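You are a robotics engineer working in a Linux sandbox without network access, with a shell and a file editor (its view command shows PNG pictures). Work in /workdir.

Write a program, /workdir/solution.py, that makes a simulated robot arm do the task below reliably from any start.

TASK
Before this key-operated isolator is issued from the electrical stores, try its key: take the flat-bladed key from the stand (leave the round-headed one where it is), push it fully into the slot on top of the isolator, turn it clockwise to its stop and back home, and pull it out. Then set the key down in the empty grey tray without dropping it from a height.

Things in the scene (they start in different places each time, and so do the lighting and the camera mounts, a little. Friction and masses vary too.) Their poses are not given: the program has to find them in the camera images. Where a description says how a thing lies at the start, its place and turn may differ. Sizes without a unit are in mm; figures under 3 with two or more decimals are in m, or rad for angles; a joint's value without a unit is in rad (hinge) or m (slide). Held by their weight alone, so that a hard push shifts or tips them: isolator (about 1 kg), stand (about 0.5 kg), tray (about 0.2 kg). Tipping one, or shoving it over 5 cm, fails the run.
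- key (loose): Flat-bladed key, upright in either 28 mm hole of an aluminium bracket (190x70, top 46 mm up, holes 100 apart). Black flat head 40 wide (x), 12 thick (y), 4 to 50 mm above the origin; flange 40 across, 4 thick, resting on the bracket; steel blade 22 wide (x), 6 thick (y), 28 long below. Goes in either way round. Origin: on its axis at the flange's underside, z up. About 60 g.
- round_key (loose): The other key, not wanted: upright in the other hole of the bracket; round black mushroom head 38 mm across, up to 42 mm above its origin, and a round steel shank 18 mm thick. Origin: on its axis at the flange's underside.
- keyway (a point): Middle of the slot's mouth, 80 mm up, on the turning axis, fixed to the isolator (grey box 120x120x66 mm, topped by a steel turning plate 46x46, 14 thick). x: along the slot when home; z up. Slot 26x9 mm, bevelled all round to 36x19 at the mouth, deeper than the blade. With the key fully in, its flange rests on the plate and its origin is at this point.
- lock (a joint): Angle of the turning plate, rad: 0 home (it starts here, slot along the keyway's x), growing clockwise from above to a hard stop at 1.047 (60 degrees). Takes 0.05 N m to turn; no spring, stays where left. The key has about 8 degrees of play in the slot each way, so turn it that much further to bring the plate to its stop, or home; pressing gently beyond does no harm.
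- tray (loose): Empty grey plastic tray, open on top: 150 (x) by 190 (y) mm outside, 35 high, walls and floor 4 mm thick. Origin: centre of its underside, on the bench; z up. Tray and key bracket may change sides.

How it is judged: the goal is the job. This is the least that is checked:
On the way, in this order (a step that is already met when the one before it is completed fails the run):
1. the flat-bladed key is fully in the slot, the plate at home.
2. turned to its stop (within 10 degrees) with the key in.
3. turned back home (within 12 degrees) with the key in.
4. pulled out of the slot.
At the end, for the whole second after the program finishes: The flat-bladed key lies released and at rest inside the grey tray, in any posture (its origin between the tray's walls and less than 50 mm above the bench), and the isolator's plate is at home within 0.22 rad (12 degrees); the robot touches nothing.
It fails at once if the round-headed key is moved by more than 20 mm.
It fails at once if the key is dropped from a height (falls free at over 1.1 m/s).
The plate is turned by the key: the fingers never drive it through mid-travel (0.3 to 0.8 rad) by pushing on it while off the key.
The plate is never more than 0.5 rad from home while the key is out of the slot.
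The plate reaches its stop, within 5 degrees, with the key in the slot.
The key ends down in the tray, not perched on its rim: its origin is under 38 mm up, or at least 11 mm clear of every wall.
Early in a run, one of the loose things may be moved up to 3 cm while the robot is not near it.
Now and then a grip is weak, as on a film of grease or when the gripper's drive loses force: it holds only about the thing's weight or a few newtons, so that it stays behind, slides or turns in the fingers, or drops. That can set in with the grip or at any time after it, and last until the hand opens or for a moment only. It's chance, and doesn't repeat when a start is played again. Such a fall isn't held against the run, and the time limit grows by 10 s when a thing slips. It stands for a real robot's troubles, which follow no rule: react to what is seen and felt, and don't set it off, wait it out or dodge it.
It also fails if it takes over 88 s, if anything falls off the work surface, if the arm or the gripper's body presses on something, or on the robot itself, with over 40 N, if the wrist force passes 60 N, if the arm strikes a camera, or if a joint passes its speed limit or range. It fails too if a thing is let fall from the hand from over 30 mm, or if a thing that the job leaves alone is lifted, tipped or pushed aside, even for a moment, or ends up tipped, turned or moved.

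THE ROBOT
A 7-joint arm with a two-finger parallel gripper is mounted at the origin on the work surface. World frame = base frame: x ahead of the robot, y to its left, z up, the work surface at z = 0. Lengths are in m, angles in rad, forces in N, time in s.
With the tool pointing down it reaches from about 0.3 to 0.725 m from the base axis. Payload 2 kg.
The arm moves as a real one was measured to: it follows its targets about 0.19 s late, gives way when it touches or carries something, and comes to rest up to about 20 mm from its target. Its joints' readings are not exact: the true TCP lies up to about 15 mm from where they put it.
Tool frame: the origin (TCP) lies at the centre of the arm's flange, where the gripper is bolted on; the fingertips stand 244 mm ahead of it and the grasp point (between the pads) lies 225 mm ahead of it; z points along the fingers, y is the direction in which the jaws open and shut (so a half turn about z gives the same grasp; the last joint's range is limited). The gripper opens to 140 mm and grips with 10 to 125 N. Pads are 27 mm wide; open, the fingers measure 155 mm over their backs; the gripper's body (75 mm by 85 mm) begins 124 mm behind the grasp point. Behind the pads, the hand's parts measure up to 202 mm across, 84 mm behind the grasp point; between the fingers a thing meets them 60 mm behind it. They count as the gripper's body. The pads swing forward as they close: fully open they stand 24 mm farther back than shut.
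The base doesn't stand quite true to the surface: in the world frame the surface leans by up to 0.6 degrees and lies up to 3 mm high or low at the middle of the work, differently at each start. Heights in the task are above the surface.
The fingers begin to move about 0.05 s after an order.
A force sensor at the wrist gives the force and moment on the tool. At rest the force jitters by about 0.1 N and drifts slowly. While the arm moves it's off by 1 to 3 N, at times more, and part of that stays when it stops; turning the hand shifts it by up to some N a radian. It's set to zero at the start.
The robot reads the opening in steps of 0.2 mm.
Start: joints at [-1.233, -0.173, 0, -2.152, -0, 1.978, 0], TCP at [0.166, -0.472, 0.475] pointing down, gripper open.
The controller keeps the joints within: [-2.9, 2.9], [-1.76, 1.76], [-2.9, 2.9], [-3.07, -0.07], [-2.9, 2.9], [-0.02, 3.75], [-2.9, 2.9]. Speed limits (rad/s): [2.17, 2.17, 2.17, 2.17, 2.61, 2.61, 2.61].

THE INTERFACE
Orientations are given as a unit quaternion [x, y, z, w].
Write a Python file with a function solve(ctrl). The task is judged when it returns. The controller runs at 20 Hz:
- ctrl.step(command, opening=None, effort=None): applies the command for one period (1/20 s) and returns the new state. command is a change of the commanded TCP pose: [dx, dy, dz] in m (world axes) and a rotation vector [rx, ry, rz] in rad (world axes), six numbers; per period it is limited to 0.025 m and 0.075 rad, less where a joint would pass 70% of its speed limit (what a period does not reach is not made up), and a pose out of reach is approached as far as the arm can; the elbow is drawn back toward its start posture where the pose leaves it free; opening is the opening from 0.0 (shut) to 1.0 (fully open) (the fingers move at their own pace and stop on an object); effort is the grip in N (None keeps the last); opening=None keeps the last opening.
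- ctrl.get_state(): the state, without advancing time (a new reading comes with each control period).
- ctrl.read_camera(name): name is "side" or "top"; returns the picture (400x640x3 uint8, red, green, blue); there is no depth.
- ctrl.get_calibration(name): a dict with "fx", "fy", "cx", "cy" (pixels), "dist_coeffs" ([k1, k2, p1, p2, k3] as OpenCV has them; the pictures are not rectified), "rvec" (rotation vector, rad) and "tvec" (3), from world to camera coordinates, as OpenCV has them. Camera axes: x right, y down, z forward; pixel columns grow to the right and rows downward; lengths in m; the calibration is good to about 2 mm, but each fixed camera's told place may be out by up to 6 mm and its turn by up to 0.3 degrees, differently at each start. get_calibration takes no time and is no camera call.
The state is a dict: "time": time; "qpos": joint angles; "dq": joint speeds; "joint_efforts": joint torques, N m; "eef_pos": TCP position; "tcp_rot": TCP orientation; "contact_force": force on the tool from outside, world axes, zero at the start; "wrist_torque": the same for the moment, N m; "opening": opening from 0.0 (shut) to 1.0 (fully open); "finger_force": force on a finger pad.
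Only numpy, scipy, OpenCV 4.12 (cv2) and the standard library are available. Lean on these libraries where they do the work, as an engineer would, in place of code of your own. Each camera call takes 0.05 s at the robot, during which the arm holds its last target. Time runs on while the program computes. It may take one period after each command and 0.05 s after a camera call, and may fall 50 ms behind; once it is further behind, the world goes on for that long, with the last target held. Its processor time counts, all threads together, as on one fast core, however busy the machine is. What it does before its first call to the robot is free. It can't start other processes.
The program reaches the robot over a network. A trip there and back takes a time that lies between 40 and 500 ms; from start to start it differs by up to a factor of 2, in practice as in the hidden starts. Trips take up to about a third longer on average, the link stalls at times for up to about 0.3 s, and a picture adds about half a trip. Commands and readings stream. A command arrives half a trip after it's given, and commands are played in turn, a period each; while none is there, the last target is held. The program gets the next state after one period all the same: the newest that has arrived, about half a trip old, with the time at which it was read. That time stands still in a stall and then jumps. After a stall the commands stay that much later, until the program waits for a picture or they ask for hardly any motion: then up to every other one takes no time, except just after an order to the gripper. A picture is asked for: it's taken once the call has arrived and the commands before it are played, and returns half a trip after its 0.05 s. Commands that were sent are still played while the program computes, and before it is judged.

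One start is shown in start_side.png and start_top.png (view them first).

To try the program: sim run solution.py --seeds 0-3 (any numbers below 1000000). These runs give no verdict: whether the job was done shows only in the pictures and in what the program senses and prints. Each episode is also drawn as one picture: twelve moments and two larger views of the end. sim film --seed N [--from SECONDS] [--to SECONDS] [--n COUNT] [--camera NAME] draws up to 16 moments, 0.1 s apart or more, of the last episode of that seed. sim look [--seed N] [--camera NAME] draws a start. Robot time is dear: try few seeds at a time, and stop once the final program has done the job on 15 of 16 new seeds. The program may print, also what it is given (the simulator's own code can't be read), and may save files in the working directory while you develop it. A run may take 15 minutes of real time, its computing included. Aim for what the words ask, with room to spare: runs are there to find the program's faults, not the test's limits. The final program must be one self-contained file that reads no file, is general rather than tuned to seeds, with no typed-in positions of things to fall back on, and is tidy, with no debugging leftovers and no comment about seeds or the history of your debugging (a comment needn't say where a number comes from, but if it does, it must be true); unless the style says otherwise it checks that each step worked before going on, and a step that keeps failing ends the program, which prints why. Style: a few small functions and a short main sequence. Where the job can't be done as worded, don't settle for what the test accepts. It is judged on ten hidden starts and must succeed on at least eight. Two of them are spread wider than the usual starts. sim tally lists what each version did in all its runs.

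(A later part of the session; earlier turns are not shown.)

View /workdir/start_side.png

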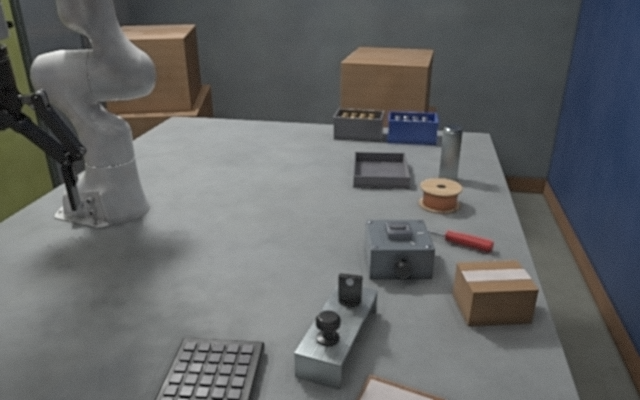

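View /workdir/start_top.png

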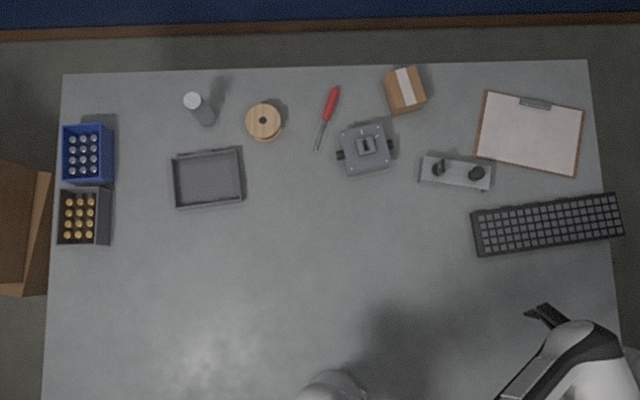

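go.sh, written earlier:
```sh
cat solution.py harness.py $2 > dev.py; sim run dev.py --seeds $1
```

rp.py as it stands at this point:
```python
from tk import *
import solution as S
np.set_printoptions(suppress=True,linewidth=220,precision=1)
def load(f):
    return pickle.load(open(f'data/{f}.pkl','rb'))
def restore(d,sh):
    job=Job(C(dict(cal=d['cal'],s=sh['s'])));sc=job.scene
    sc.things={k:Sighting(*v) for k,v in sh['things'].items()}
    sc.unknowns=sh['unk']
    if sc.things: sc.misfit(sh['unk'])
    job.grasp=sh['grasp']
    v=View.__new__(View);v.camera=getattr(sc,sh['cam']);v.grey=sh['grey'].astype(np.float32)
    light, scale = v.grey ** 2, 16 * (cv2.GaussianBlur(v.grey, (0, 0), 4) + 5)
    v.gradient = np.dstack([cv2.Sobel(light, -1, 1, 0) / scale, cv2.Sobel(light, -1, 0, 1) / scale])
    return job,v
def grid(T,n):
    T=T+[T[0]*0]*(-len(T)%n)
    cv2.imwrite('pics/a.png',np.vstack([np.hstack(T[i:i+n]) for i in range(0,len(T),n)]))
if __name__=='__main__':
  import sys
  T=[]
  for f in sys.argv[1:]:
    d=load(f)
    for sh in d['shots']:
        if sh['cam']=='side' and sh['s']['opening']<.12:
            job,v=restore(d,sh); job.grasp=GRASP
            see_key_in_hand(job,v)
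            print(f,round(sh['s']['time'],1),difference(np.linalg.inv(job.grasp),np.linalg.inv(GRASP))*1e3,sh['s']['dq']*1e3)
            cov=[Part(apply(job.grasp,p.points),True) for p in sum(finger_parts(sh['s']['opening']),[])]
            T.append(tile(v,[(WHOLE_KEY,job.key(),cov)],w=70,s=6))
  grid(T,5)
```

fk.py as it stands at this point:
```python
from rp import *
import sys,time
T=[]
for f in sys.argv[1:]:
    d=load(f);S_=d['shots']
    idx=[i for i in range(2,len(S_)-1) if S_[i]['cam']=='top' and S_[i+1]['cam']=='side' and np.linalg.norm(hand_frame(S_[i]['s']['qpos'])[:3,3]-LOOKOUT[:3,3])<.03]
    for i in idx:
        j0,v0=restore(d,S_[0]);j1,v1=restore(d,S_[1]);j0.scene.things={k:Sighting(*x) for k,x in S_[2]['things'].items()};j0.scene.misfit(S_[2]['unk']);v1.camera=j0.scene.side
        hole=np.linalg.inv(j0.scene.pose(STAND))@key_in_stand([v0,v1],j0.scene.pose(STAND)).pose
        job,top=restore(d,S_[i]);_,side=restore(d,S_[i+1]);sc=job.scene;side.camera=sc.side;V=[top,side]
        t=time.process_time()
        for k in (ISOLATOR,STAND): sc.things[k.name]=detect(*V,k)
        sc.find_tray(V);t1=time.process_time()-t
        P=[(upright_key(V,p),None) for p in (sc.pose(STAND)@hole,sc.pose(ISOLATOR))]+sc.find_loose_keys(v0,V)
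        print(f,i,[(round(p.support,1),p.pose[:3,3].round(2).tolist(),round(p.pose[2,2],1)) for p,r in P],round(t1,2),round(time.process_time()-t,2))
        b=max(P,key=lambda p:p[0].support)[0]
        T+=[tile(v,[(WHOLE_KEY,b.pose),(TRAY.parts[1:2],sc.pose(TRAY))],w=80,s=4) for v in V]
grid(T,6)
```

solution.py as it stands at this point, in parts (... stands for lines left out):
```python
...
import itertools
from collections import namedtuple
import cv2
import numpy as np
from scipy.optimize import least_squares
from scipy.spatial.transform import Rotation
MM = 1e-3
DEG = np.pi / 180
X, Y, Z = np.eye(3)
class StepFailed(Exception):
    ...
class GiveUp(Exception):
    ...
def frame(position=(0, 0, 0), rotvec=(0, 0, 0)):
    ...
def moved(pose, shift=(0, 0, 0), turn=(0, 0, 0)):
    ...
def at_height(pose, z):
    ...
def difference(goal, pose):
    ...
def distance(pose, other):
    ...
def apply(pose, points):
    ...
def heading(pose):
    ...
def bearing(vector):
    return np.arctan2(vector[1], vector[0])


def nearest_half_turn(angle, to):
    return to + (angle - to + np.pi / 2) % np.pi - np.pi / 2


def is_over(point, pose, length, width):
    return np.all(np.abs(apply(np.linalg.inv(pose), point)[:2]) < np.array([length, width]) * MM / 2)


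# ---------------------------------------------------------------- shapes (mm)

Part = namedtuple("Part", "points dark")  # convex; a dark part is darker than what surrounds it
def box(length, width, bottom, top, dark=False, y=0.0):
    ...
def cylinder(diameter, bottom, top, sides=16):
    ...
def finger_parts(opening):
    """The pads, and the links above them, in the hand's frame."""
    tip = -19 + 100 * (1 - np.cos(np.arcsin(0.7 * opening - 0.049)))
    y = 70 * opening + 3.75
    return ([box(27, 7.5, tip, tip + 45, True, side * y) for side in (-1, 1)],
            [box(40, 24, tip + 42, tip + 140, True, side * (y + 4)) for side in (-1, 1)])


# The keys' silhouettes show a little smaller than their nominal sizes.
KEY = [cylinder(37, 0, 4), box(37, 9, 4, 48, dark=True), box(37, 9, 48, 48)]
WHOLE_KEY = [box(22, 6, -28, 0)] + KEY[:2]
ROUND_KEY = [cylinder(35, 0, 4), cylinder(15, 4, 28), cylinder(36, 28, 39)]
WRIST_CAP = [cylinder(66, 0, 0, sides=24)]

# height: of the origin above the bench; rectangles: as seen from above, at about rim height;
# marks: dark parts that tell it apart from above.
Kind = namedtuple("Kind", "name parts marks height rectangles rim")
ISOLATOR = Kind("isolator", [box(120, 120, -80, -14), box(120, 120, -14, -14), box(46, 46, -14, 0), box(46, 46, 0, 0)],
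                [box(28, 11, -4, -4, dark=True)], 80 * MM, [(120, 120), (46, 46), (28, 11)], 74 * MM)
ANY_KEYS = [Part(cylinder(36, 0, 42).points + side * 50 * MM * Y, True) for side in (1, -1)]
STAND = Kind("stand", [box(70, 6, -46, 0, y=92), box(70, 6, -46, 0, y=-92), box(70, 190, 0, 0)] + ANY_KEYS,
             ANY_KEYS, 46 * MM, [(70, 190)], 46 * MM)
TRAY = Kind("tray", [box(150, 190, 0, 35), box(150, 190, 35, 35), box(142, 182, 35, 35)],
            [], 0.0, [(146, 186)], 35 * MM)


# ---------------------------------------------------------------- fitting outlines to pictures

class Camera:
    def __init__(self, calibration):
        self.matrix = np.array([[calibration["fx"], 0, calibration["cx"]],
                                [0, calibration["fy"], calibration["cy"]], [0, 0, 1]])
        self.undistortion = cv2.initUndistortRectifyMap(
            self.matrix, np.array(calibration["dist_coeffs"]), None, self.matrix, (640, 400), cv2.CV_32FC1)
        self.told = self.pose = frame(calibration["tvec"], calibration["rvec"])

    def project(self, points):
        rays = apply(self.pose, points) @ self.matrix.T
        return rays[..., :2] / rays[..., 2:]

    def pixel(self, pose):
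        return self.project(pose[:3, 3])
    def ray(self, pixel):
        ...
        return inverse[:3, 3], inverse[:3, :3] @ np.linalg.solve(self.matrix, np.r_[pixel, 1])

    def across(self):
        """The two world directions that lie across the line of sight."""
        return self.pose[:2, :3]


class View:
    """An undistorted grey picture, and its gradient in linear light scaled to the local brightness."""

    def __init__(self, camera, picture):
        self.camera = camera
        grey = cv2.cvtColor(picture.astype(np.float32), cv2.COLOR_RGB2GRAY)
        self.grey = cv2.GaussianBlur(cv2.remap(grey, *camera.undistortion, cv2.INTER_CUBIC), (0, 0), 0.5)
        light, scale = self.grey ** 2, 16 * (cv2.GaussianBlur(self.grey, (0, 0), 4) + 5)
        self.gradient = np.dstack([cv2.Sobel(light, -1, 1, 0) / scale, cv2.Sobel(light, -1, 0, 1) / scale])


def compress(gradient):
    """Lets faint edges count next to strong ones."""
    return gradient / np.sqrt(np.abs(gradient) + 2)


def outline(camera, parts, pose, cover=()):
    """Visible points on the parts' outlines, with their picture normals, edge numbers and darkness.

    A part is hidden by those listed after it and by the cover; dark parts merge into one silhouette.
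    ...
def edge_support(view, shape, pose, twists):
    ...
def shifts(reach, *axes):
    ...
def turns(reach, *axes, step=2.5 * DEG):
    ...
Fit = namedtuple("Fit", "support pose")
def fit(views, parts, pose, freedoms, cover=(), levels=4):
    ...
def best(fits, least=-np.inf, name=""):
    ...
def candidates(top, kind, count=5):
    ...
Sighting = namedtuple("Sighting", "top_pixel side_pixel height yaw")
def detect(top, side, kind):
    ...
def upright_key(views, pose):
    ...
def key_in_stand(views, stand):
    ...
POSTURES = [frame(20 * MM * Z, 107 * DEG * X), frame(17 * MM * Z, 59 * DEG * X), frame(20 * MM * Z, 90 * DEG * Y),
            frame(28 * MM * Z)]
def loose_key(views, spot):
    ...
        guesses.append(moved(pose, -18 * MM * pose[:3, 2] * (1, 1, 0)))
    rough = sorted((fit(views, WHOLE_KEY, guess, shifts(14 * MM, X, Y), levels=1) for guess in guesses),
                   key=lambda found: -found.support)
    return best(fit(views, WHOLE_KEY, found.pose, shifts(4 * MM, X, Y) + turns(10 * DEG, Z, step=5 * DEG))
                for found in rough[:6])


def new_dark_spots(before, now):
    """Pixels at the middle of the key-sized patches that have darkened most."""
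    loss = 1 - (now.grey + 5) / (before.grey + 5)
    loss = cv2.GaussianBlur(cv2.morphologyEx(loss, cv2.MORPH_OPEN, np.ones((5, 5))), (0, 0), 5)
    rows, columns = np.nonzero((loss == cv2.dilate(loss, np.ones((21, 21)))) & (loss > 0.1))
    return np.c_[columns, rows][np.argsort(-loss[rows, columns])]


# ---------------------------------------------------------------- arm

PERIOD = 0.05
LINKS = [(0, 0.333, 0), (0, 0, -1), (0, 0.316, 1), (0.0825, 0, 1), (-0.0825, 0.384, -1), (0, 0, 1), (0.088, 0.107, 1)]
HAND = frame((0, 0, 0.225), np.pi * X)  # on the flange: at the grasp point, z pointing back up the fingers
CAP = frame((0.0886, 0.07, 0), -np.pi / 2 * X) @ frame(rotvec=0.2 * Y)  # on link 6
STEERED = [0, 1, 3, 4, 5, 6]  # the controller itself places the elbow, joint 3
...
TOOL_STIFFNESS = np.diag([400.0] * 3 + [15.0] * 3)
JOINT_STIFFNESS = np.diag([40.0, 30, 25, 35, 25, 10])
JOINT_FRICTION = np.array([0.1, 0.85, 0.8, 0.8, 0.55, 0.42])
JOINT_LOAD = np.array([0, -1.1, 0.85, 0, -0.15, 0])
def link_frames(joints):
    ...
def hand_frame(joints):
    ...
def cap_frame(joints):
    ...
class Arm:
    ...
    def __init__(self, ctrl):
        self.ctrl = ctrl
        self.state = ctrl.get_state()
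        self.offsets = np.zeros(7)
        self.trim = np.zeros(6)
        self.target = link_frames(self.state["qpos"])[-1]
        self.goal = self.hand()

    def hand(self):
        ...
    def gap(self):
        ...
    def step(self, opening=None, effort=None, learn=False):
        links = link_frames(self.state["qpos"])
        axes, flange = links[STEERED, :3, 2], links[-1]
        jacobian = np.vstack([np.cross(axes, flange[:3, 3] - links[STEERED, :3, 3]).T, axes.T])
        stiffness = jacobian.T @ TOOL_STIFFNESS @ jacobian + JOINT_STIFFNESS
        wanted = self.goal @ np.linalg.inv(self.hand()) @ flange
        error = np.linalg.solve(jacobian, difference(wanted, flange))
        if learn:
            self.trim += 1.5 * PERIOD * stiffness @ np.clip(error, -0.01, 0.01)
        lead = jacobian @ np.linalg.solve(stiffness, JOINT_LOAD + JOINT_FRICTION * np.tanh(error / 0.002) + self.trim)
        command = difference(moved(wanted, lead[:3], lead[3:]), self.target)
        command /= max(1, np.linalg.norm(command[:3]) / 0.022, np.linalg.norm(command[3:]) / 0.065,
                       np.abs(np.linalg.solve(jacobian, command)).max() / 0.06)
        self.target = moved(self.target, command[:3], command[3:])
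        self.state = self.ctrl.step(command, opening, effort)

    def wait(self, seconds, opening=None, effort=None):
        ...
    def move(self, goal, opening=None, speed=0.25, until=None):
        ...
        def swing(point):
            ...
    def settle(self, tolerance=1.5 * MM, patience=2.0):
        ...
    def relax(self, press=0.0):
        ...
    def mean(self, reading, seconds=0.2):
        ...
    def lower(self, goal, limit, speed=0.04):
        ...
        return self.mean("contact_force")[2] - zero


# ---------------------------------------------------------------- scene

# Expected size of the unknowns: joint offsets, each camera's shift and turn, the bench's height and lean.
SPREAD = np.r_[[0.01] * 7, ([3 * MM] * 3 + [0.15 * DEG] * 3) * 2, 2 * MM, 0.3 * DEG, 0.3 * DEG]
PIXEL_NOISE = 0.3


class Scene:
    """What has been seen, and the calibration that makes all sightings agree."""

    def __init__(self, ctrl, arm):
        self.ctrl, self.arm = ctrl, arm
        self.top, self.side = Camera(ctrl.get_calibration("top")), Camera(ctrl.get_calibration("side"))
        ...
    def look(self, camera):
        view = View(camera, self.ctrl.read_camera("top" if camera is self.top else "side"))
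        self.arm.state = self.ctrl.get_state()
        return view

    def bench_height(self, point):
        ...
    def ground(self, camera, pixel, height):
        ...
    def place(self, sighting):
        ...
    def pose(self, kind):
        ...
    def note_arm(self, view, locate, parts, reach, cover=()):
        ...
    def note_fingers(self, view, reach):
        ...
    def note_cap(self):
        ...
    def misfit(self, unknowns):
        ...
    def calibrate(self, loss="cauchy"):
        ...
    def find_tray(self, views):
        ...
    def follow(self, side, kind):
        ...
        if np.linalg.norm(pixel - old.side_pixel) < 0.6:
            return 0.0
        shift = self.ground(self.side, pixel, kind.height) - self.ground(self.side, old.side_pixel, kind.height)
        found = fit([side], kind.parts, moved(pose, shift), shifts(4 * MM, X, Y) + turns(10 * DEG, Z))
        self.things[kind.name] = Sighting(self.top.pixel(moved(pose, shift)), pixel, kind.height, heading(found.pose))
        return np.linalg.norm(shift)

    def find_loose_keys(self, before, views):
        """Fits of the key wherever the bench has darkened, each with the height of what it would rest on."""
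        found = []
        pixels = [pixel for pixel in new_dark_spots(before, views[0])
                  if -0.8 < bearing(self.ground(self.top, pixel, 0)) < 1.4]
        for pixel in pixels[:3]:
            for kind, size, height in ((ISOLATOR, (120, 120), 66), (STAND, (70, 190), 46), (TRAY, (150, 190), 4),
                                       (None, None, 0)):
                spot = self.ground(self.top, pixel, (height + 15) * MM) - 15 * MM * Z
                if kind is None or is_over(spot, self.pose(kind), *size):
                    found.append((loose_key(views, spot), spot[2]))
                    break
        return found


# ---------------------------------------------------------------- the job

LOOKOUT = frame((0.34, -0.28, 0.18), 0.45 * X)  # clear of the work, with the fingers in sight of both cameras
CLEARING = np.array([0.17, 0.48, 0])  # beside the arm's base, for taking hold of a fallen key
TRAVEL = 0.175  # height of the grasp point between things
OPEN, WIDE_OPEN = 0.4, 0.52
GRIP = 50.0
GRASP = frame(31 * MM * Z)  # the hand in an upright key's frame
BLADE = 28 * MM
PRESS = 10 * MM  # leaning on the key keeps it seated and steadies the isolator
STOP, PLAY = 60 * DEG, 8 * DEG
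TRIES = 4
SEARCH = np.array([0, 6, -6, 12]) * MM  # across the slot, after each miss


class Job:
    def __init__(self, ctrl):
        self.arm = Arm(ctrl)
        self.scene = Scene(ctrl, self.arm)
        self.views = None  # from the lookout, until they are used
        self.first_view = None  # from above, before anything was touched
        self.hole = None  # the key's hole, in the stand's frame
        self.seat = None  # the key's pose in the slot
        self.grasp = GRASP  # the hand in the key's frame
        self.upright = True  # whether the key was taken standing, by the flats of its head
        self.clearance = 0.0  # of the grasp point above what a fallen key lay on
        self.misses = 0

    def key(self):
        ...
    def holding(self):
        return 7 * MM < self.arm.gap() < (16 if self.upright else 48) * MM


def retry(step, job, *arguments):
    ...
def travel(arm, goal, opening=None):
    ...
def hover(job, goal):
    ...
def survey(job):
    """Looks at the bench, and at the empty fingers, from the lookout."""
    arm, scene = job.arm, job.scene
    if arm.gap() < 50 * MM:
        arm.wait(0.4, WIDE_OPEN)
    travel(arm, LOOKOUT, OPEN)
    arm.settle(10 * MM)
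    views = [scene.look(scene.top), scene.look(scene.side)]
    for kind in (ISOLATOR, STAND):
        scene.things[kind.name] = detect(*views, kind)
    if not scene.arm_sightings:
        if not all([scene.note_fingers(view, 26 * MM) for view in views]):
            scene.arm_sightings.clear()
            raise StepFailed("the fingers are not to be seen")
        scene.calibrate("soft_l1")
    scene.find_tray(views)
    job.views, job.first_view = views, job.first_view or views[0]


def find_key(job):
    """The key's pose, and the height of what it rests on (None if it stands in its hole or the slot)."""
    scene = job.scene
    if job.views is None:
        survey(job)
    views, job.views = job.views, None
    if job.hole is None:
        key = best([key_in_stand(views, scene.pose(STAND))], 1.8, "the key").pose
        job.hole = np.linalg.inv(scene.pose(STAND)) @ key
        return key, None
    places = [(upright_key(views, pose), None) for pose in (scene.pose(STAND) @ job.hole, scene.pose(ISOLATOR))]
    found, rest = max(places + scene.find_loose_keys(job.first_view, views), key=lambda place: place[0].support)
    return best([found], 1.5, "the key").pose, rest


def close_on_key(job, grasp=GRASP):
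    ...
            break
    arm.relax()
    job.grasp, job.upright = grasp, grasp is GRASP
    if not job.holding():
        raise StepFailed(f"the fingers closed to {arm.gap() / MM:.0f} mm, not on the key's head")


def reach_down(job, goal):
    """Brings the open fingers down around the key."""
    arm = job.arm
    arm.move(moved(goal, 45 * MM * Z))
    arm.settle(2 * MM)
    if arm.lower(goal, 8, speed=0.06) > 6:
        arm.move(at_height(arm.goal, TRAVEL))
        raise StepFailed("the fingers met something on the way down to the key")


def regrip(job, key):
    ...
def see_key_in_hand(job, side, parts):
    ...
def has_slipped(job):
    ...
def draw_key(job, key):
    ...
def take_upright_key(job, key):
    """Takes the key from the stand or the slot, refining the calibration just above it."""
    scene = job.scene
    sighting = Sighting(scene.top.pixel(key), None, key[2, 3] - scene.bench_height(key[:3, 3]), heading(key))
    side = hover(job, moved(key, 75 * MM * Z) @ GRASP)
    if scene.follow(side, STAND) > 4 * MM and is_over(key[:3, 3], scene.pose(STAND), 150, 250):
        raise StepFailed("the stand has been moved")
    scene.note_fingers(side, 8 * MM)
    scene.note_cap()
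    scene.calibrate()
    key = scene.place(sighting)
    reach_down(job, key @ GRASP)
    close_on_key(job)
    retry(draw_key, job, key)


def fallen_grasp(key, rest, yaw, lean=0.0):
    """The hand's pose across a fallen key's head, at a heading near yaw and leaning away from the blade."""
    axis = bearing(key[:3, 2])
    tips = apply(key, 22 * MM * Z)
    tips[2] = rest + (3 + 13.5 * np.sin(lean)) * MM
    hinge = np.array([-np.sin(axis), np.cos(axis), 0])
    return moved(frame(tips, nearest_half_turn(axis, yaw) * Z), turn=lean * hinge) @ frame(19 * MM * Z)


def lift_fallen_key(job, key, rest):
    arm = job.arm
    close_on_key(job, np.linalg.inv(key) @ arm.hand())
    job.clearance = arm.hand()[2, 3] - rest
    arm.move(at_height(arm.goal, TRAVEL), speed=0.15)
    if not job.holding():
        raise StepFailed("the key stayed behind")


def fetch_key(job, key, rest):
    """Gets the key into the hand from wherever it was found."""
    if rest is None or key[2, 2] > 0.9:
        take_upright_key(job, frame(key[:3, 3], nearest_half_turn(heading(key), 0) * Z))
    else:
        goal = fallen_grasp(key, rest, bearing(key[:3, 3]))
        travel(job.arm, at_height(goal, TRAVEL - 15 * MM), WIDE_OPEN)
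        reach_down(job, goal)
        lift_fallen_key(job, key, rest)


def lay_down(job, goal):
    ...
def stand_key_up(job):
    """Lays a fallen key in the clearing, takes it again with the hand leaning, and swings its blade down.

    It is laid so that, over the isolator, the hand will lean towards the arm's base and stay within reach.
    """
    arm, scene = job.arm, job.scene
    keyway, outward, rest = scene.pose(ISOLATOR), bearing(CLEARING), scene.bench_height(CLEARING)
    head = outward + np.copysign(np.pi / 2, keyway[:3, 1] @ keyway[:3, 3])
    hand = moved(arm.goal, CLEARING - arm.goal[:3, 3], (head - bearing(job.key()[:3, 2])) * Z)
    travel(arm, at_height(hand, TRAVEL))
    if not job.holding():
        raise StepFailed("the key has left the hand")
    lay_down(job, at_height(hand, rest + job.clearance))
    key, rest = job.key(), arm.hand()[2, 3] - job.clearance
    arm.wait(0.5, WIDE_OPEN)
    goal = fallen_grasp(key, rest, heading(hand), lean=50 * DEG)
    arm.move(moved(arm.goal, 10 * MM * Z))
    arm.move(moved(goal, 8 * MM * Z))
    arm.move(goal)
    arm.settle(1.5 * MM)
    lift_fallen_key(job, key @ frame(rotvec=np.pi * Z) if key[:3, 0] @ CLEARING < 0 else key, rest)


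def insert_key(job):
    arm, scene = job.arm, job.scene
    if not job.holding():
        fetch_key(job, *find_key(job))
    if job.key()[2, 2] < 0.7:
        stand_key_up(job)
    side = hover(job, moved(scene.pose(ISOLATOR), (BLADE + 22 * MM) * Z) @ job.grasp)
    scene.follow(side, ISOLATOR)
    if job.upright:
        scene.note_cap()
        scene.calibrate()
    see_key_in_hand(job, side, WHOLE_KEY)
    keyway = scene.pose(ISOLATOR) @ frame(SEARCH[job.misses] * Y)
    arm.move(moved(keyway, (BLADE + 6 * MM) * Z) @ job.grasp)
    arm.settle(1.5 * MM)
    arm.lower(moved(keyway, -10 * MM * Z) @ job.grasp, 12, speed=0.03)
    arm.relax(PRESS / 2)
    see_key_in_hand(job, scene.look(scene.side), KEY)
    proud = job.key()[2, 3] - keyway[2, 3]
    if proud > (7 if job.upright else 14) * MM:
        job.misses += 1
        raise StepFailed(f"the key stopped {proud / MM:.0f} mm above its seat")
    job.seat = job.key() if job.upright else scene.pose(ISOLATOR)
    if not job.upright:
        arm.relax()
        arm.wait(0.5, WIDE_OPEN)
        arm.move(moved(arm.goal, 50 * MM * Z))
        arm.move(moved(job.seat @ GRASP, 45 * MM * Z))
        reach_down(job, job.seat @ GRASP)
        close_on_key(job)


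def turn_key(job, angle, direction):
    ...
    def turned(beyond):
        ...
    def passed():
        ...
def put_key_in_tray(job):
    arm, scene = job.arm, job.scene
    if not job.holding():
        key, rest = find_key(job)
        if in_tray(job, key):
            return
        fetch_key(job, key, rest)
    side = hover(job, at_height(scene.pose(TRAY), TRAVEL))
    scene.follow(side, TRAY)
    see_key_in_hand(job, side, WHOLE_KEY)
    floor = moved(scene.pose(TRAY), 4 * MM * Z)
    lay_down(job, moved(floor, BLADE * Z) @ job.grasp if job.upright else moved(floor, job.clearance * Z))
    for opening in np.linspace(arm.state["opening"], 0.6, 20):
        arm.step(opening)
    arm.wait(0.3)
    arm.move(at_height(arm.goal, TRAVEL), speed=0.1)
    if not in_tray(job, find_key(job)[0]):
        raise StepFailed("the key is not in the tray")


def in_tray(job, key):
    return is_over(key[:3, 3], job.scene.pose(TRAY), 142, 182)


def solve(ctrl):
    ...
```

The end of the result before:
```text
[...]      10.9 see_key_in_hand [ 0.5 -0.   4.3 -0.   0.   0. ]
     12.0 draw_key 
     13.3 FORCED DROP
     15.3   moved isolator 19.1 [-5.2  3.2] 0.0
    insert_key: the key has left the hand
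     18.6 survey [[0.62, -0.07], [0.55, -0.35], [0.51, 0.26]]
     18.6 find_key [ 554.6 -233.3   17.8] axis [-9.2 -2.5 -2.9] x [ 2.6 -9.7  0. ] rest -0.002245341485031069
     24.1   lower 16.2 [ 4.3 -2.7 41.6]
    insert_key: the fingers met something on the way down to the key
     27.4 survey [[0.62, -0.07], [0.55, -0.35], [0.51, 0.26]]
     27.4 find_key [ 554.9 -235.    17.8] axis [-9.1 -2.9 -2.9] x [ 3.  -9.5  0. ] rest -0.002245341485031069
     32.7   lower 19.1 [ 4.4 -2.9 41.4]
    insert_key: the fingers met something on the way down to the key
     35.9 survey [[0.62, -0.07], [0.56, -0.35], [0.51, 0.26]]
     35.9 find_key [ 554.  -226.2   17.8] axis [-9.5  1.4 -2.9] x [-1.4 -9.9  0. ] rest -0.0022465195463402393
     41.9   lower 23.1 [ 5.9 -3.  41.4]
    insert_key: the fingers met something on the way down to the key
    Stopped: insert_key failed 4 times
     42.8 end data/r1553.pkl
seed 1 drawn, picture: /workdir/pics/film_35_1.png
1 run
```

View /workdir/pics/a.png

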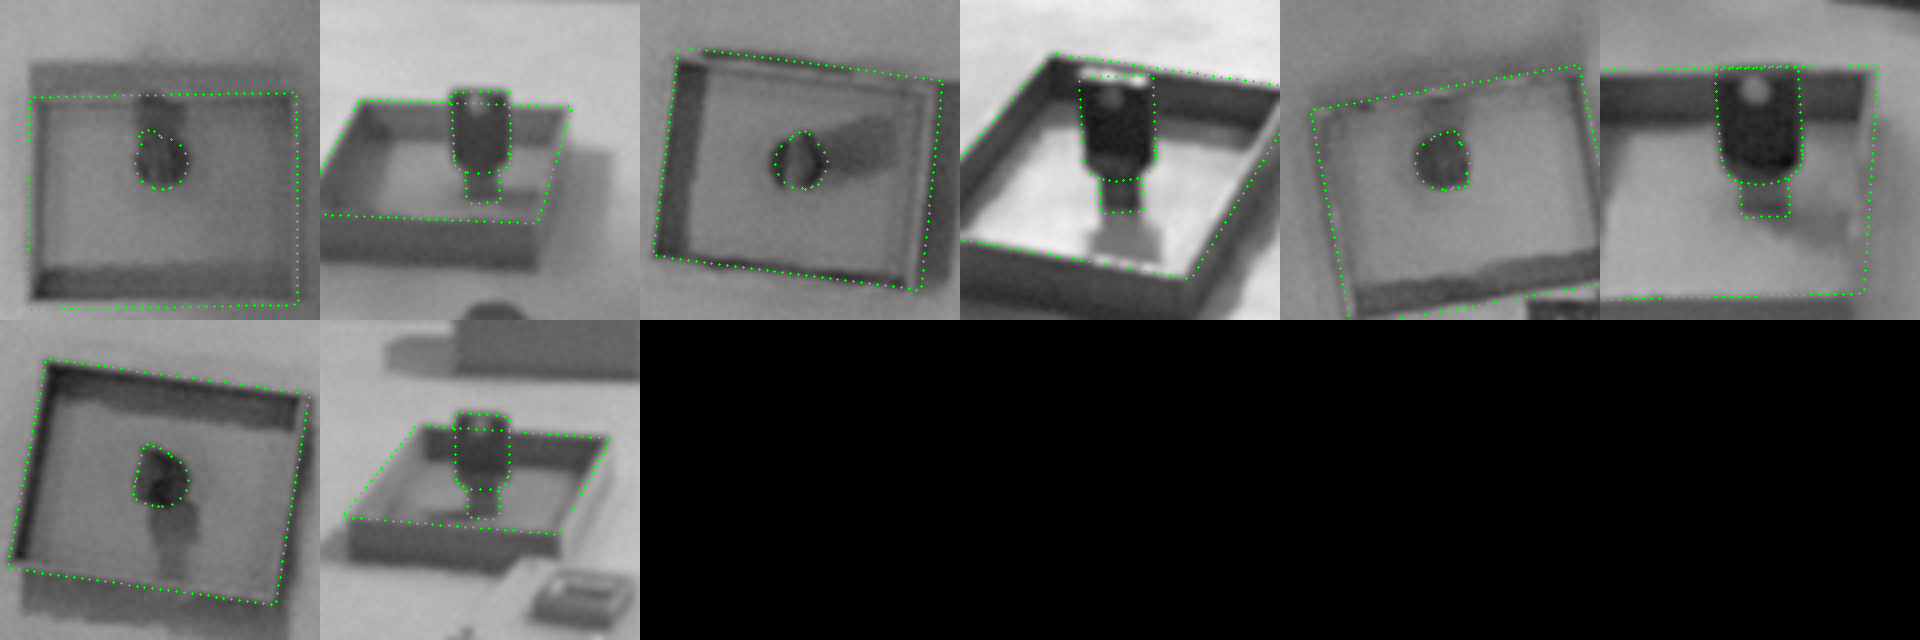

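```bash
cd /workdir; export OMP_NUM_THREADS=1 OPENBLAS_NUM_THREADS=1; python3 fk.py r1553 | sed 's/np.float64//g;s/np.float32//g'; sim film --seed 1 --from 13.8 --to 15.3 --n 12 --camera side
```

View /workdir/pics/a.png

```text
r1553 7 [((1.8), [0.53, -0.29, 0.04], (1.0)), ((1.8), [0.62, -0.06, 0.08], (1.0)), ((2.3), [0.55, -0.23, 0.02], (-0.3)), ((1.8), [0.64, -0.16, 0.01], (0.5))] 1.09 1.43
r1553 9 [((1.8), [0.55, -0.29, 0.04], (1.0)), ((1.7), [0.62, -0.06, 0.08], (1.0)), ((2.2), [0.55, -0.24, 0.02], (-0.3)), ((1.8), [0.64, -0.15, 0.01], (0.5))] 1.07 1.42
r1553 11 [((1.8), [0.54, -0.3, 0.04], (1.0)), ((1.8), [0.62, -0.06, 0.08], (1.0)), ((2.0), [0.55, -0.23, 0.02], (-0.3)), ((1.8), [0.63, -0.16, 0.01], (0.5))] 0.95 1.3
picture: /workdir/pics/part_1_1.png
```

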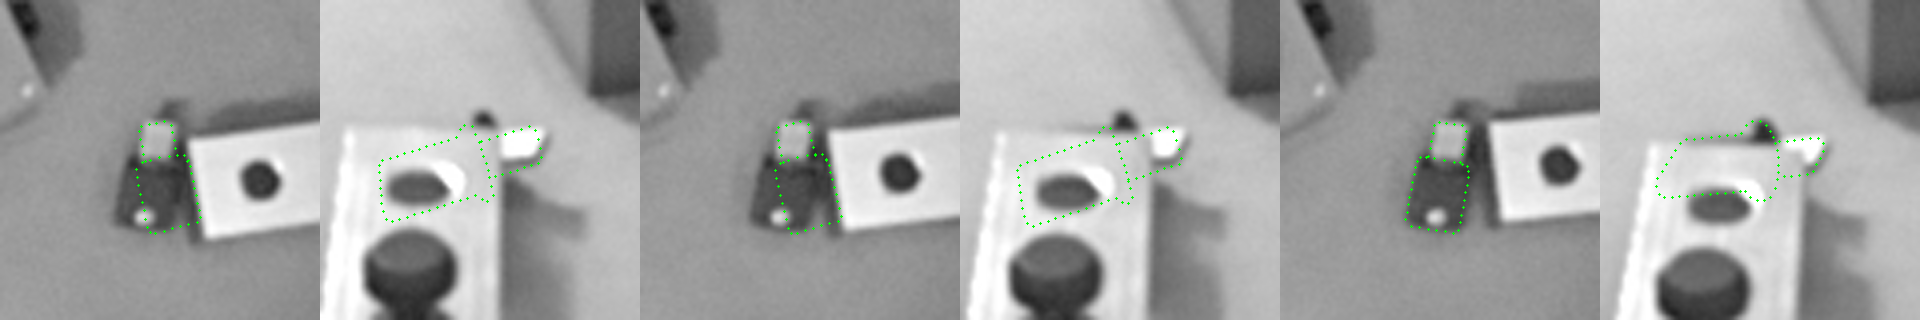

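```bash
cd /workdir; python3 - <<'E'
s=open('solution.py').read()
def rep(a,b):
    global s
    assert s.count(a)>=1,a
    s=s.replace(a,b)
def block(a,b,new):
    global s
    i=s.index(a);j=s.index(b,i+1);s=s[:i]+new+s[j:]
block('class View:','def compress','''class View:
    """An undistorted grey picture, and its gradient in linear light scaled to the local brightness."""

    def __init__(self, camera, grey):
        self.camera, self.grey = camera, grey
        light, scale = grey ** 2, 16 * (cv2.GaussianBlur(grey, (0, 0), 4) + 5)
        self.gradient = np.dstack([cv2.Sobel(light, -1, 1, 0) / scale, cv2.Sobel(light, -1, 0, 1) / scale])

    def change_since(self, before):
        """A view that is an even grey of 100 wherever nothing has changed."""
        return View(self.camera, 100 * (self.grey + 5) / (before.grey + 5))


''')
rep('''    def project(self, points):''','''    def view(self, picture):
        grey = cv2.cvtColor(picture.astype(np.float32), cv2.COLOR_RGB2GRAY)
        return View(self, cv2.GaussianBlur(cv2.remap(grey, *self.undistortion, cv2.INTER_CUBIC), (0, 0), 0.5))

    def project(self, points):''')
rep('view = View(camera, self.ctrl.read_camera(','view = camera.view(self.ctrl.read_camera(')
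block('def new_dark_spots','# ---------------------------------------------------------------- arm','''def dark_spots(change):
    """Pixels at the middle of the key-sized patches that have darkened, darkest first."""
    level = cv2.GaussianBlur(cv2.morphologyEx(change.grey, cv2.MORPH_CLOSE, np.ones((5, 5))), (0, 0), 5)
    rows, columns = np.nonzero((level == cv2.erode(level, np.ones((21, 21)))) & (level < 90))
    return np.c_[columns, rows][np.argsort(level[rows, columns])]


''')
block('def is_over','# ----','''def outside(points, pose, length, width):
    """How far points lie outside a rectangle (mm by mm) in a pose's xy plane; negative inside."""
    return (np.abs(apply(np.linalg.inv(pose), points)[..., :2]) - np.array([length, width]) * MM / 2).max(-1)


''')
block('    def find_loose_keys','# ---------------------------------------------------------------- the job','''    def find_loose_keys(self, changes):
        """Fits of the key wherever the bench has darkened, each with the height of what it would rest on."""
        found = []
        pixels = [pixel for pixel in dark_spots(changes[0]) if self.ground(self.top, pixel, 0)[0] > 0.25
                  or np.linalg.norm(self.ground(self.top, pixel, 0) - CLEARING) < 0.1]
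        for pixel in pixels[:3]:
            for kind in (ISOLATOR, STAND, TRAY, None):
                spot = self.ground(self.top, pixel, (kind.surface if kind else 0) + 15 * MM) - 15 * MM * Z
                if kind is None or outside(spot, self.pose(kind), *kind.rectangles[0]) < 0:
                    found.append((loose_key(changes, spot), spot[2]))
                    break
        return found

    def room(self, points):
        """The least distance from the points to the walls of things that stand higher than they are."""
        return min((np.abs(outside(points, self.pose(kind), *kind.rectangles[0])).min() if kind is TRAY
                    else outside(points, self.pose(kind), *kind.rectangles[0]).min()
                    for kind in (ISOLATOR, STAND, TRAY) if kind.rim > points[:, 2].min() + 10 * MM), default=1.0)


''')
rep('"name parts marks height rectangles rim"','"name parts marks height rectangles rim surface"')
rep('(28, 11)], 74 * MM)','(28, 11)], 74 * MM, 66 * MM)');rep('[(70, 190)], 46 * MM)','[(70, 190)], 46 * MM, 46 * MM)');rep('[(146, 186)], 35 * MM)','[(146, 186)], 35 * MM, 4 * MM)')
rep('# marks: dark parts that tell it apart from above.','# marks: dark parts that tell it apart from above; surface: height at which a key would lie on it.')
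rep("CLEARING = np.array([0.17, 0.48, 0])  # beside the arm's base, for taking hold of a fallen key\n","")
rep("PIXEL_NOISE = 0.3\n","PIXEL_NOISE = 0.3\nCLEARING = np.array([0.17, 0.48, 0])  # beside the arm's base, for taking hold of a fallen key\n")
rep("        self.trim = np.zeros(6)\n","        self.trim = np.zeros(6)\n        self.opening = 1.0\n")
rep("        self.state = self.ctrl.step(command, opening, effort)","        self.opening = self.opening if opening is None else opening\n        self.state = self.ctrl.step(command, opening, effort)")
rep('''        self.first_view = None  # from above, before anything was touched
        self.hole = None  # the key's hole, in the stand's frame
''','''        self.first_views = None  # from the lookout, with the key still in the stand
        self.hole = None  # the fit of the key there, in the stand's frame
        self.taken = False
''')
rep("        self.misses = 0\n","        self.misses = 0  # of the slot\n        self.reaches = 0  # for a fallen key\n")
rep("return 7 * MM < self.arm.gap() < (16 if self.upright else 48) * MM","return self.arm.opening == 0 and self.arm.gap() > 7 * MM")
rep("    if arm.gap() < 50 * MM:\n        arm.wait(0.4, WIDE_OPEN)\n","")
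rep("    job.views, job.first_view = views, job.first_view or views[0]","    job.views = views")
block('    if job.hole is None:','def reach_down','''    stand = scene.pose(STAND)
    if not job.taken:
        found = best([key_in_stand(views, stand)], 1.8, "the key")
        job.first_views, job.hole = views, Fit(found.support, np.linalg.inv(stand) @ found.pose)
        return found.pose, None
    found = upright_key(views, stand @ job.hole.pose)
    if found.support > 0.75 * job.hole.support:
        return found.pose, None
    changes = [view.change_since(before) for view, before in zip(views, job.first_views)]
    places = [(upright_key(changes, scene.pose(ISOLATOR)), None)] + scene.find_loose_keys(changes)
    found, rest = max(places, key=lambda place: place[0].support)
    return best([found], 1.2, "the key").pose, rest


def close_on_key(job, grasp=GRASP):
    arm = job.arm
    opening, wide = arm.opening, arm.gap()
    arm.wait(0.5, 0.0, GRIP)
    for _ in range(20):
        gap = arm.gap()
        arm.wait(0.15)
        if abs(arm.gap() - gap) < 0.3 * MM and gap < wide - 3 * MM:
            break
    arm.relax()
    job.grasp, job.upright = grasp, grasp is GRASP
    if not job.holding() or (job.upright and gap > 16 * MM):
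        arm.wait(0.5, opening)
        raise StepFailed(f"the fingers closed to {gap / MM:.0f} mm, not on the key")


''')
rep("    if scene.follow(side, STAND) > 4 * MM and is_over(key[:3, 3], scene.pose(STAND), 150, 250):","    if not job.taken and scene.follow(side, STAND) > 4 * MM:")
rep("    retry(draw_key, job, key)\n","    job.taken = True\n    retry(draw_key, job, key)\n")
rep("return is_over(key[:3, 3], job.scene.pose(TRAY), 142, 182)","return outside(key[:3, 3], job.scene.pose(TRAY), 142, 182) < 0")
block('def fallen_grasp','def lift_fallen_key','''def across_head(key, rest, yaw, lean=0.0):
    """The hand's pose across a fallen key's head, at a heading near yaw and leaning away from the blade."""
    axis = bearing(key[:3, 2])
    tips = apply(key, 22 * MM * Z)
    tips[2] = rest + (3 + 13.5 * np.sin(lean)) * MM
    hinge = np.array([-np.sin(axis), np.cos(axis), 0])
    return moved(frame(tips, nearest_half_turn(axis, yaw) * Z), turn=lean * hinge) @ frame(19 * MM * Z)


def end_to_end(key, rest, yaw):
    """The hand's pose with a pad at each end of a fallen key, at a heading near yaw."""
    return at_height(frame(apply(key, 11 * MM * Z), nearest_half_turn(bearing(key[:3, 2]) + np.pi / 2, yaw) * Z),
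                     rest + 17 * MM)


def fallen_grasps(scene, key, rest):
    """Hand poses and openings for a fallen key: across its head first, unless that leaves the fingers less room."""
    def room(grasp):
        pose, opening = grasp
        return min(scene.room(apply(pose, box(30, 140 * opening + 26, -19, -19).points)), 5 * MM)

    yaw = bearing(key[:3, 3])
    return sorted([(across_head(key, rest, yaw), WIDE_OPEN), (end_to_end(key, rest, yaw), 0.7)], key=room, reverse=True)


''')
rep('''        goal = fallen_grasp(key, rest, bearing(key[:3, 3]))
        travel(job.arm, at_height(goal, TRAVEL - 15 * MM), WIDE_OPEN)
''','''        goal, opening = fallen_grasps(job.scene, key, rest)[job.reaches % 2]
        job.reaches += 1
        travel(job.arm, at_height(goal, TRAVEL - 15 * MM), opening)
''')
block('    arm.wait(0.5, WIDE_OPEN)\n    goal = fallen_grasp','    lift_fallen_key(job, key @','''    arm.wait(0.5, arm.state["opening"] + 0.2)
    arm.move(moved(arm.goal, 40 * MM * Z))
    goal = across_head(key, rest, heading(hand), lean=50 * DEG)
    arm.move(moved(goal, 45 * MM * Z), WIDE_OPEN)
    reach_down(job, goal)
''')
rep("np.linspace(arm.state[\"opening\"], 0.6, 20)","arm.state[\"opening\"] + np.linspace(0, 0.45 if job.upright else 0.2, 20)")
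rep("TRIES = 4\nSEARCH = np.array([0, 6, -6, 12])","TRIES = 5\nSEARCH = np.array([0, 6, -6, 12, -12])")
open('solution.py','w').write(s)
r=open('rp.py').read()
a=r.index('    v=View.__new__');b=r.index('    return job,v')
open('rp.py','w').write(r[:a]+"    v=View(getattr(sc,sh['cam']),sh['grey'].astype(np.float32))\n"+r[b:])
f=open('fk.py').read()
f=f.replace("P=[(upright_key(V,p),None) for p in (sc.pose(STAND)@hole,sc.pose(ISOLATOR))]+sc.find_loose_keys(v0,V)","print('hole',round(upright_key(V,sc.pose(STAND)@hole).support/key_in_stand([v0,v1],j0.scene.pose(STAND)).support,2),end=' ');Ch=[top.change_since(v0),side.change_since(v1)];P=[(upright_key(Ch,sc.pose(ISOLATOR)),None)]+sc.find_loose_keys(Ch)")
open('fk.py','w').write(f)
E
export OMP_NUM_THREADS=1 OPENBLAS_NUM_THREADS=1; python3 fk.py r20919 r9566 r4002 r19173 r1553| sed 's/np.float64//g;s/np.float32//g'; sh go.sh 1-1 drop1.py
```

View /workdir/pics/a.png

```text
hole 0.44 r20919 10 [((2.7), [0.7, -0.02, 0.08], (1.0)), ((2.8), [0.5, 0.2, 0.03], (1.0))] 1.17 1.38
hole 0.46 r9566 10 [((1.9), [0.7, -0.01, 0.08], (1.0)), ((2.8), [0.46, -0.15, 0.03], (1.0)), ((1.3), [0.76, -0.09, 0.03], (1.0)), ((2.3), [0.68, -0.08, 0.02], (-0.3))] 1.03 1.52
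hole 0.25 r4002 10 [((1.7), [0.49, 0.06, 0.08], (1.0)), ((3.0), [0.44, -0.22, 0.03], (1.0))] 1.02 1.24
hole 0.41 r19173 10 [((1.5), [0.57, 0.03, 0.08], (1.0)), ((3.2), [0.49, 0.31, 0.03], (1.0)), ((2.0), [0.55, 0.31, 0.02], (0.5)), ((2.4), [0.55, 0.4, 0.03], (0.0))] 0.95 1.43
hole 0.41 r1553 7 [((2.8), [0.63, -0.07, 0.08], (1.0)), ((2.2), [0.53, -0.23, 0.03], (1.0)), ((2.1), [0.66, -0.13, 0.02], (0.0))] 1.0 1.39
hole 0.39 r1553 9 [((2.8), [0.63, -0.07, 0.08], (1.0)), ((2.2), [0.54, -0.22, 0.03], (1.0)), ((2.1), [0.65, -0.14, 0.02], (-0.3))] 1.09 1.49
hole 0.39 r1553 11 [((2.8), [0.63, -0.07, 0.08], (1.0)), ((2.2), [0.54, -0.22, 0.03], (1.0)), ((2.1), [0.66, -0.13, 0.02], (-0.3))] 1.1 1.53
seed 1: ran (64.83 s, 5.78 s of it while the program computed)
  peaks (forces smoothed over 0.04 s; joint_speed as a share of its limit): {'wrist_N': 1.91, 'joint_speed': 0.5}
  printed:
      2.8 survey [[0.63, -0.05], [0.55, -0.35], [0.5, 0.26]]
      2.8 find_key [ 538.2 -296.2   44.4] axis [ 0.  0. 10.] x [10.  -0.9  0. ] rest None
      9.2   lower -0.2 [ 0.3  0.9 -0.2]
      9.8 close_on_key err [ 0.   0.   0.   0.8  0.4 -2.3] gap 10.7 ff 50 F [ 0.5  1.8 -0.1]
     10.6 see_key_in_hand [ 0.8  0.   4.5  0.  -0.  -0. ]
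     11.7 draw_key 
     13.0 FORCED DROP
     15.0   moved isolator 19.1 [-5.1  3.2] 1.6
    insert_key: the key has left the hand
     17.5 survey [[0.62, -0.07], [0.55, -0.35], [0.51, 0.26]]
     17.5 find_key [633.4 -66.2  77.7] axis [ 0.  0. 10.] x [ 4.9 -8.7  0. ] rest None
     24.7   lower -0.4 [-0.3 -0.1 -0.8]
    insert_key: the fingers closed to 0 mm, not on the key
     29.8 survey [[0.62, -0.07], [0.55, -0.35], [0.51, 0.26]]
     29.8 find_key [633.3 -65.9  78.3] axis [ 0.  0. 10.] x [ 4.9 -8.7  0. ] rest None
     36.9   lower -0.0 [-0.3  0.3 -0.5]
    insert_key: the fingers closed to 0 mm, not on the key
     42.4 survey [[0.62, -0.07], [0.55, -0.35], [0.51, 0.26]]
     42.4 find_key [633.3 -65.9  78.3] axis [ 0.  0. 10.] x [ 4.9 -8.7  0. ] rest None
     49.5   lower -0.7 [-0.6 -0.1 -0.9]
    insert_key: the fingers closed to 0 mm, not on the key
     54.8 survey [[0.62, -0.07], [0.55, -0.35], [0.51, 0.26]]
     54.8 find_key [633.3 -65.9  78.2] axis [ 0.  0. 10.] x [ 4.9 -8.7  0. ] rest None
     62.0   lower 0.5 [-0.6 -0.2  0.7]
    insert_key: the fingers closed to 0 mm, not on the key
    Stopped: insert_key failed 5 times
     63.3 end data/r1553.pkl
seed 1 drawn, picture: /workdir/pics/film_36_1.png
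1 run
```

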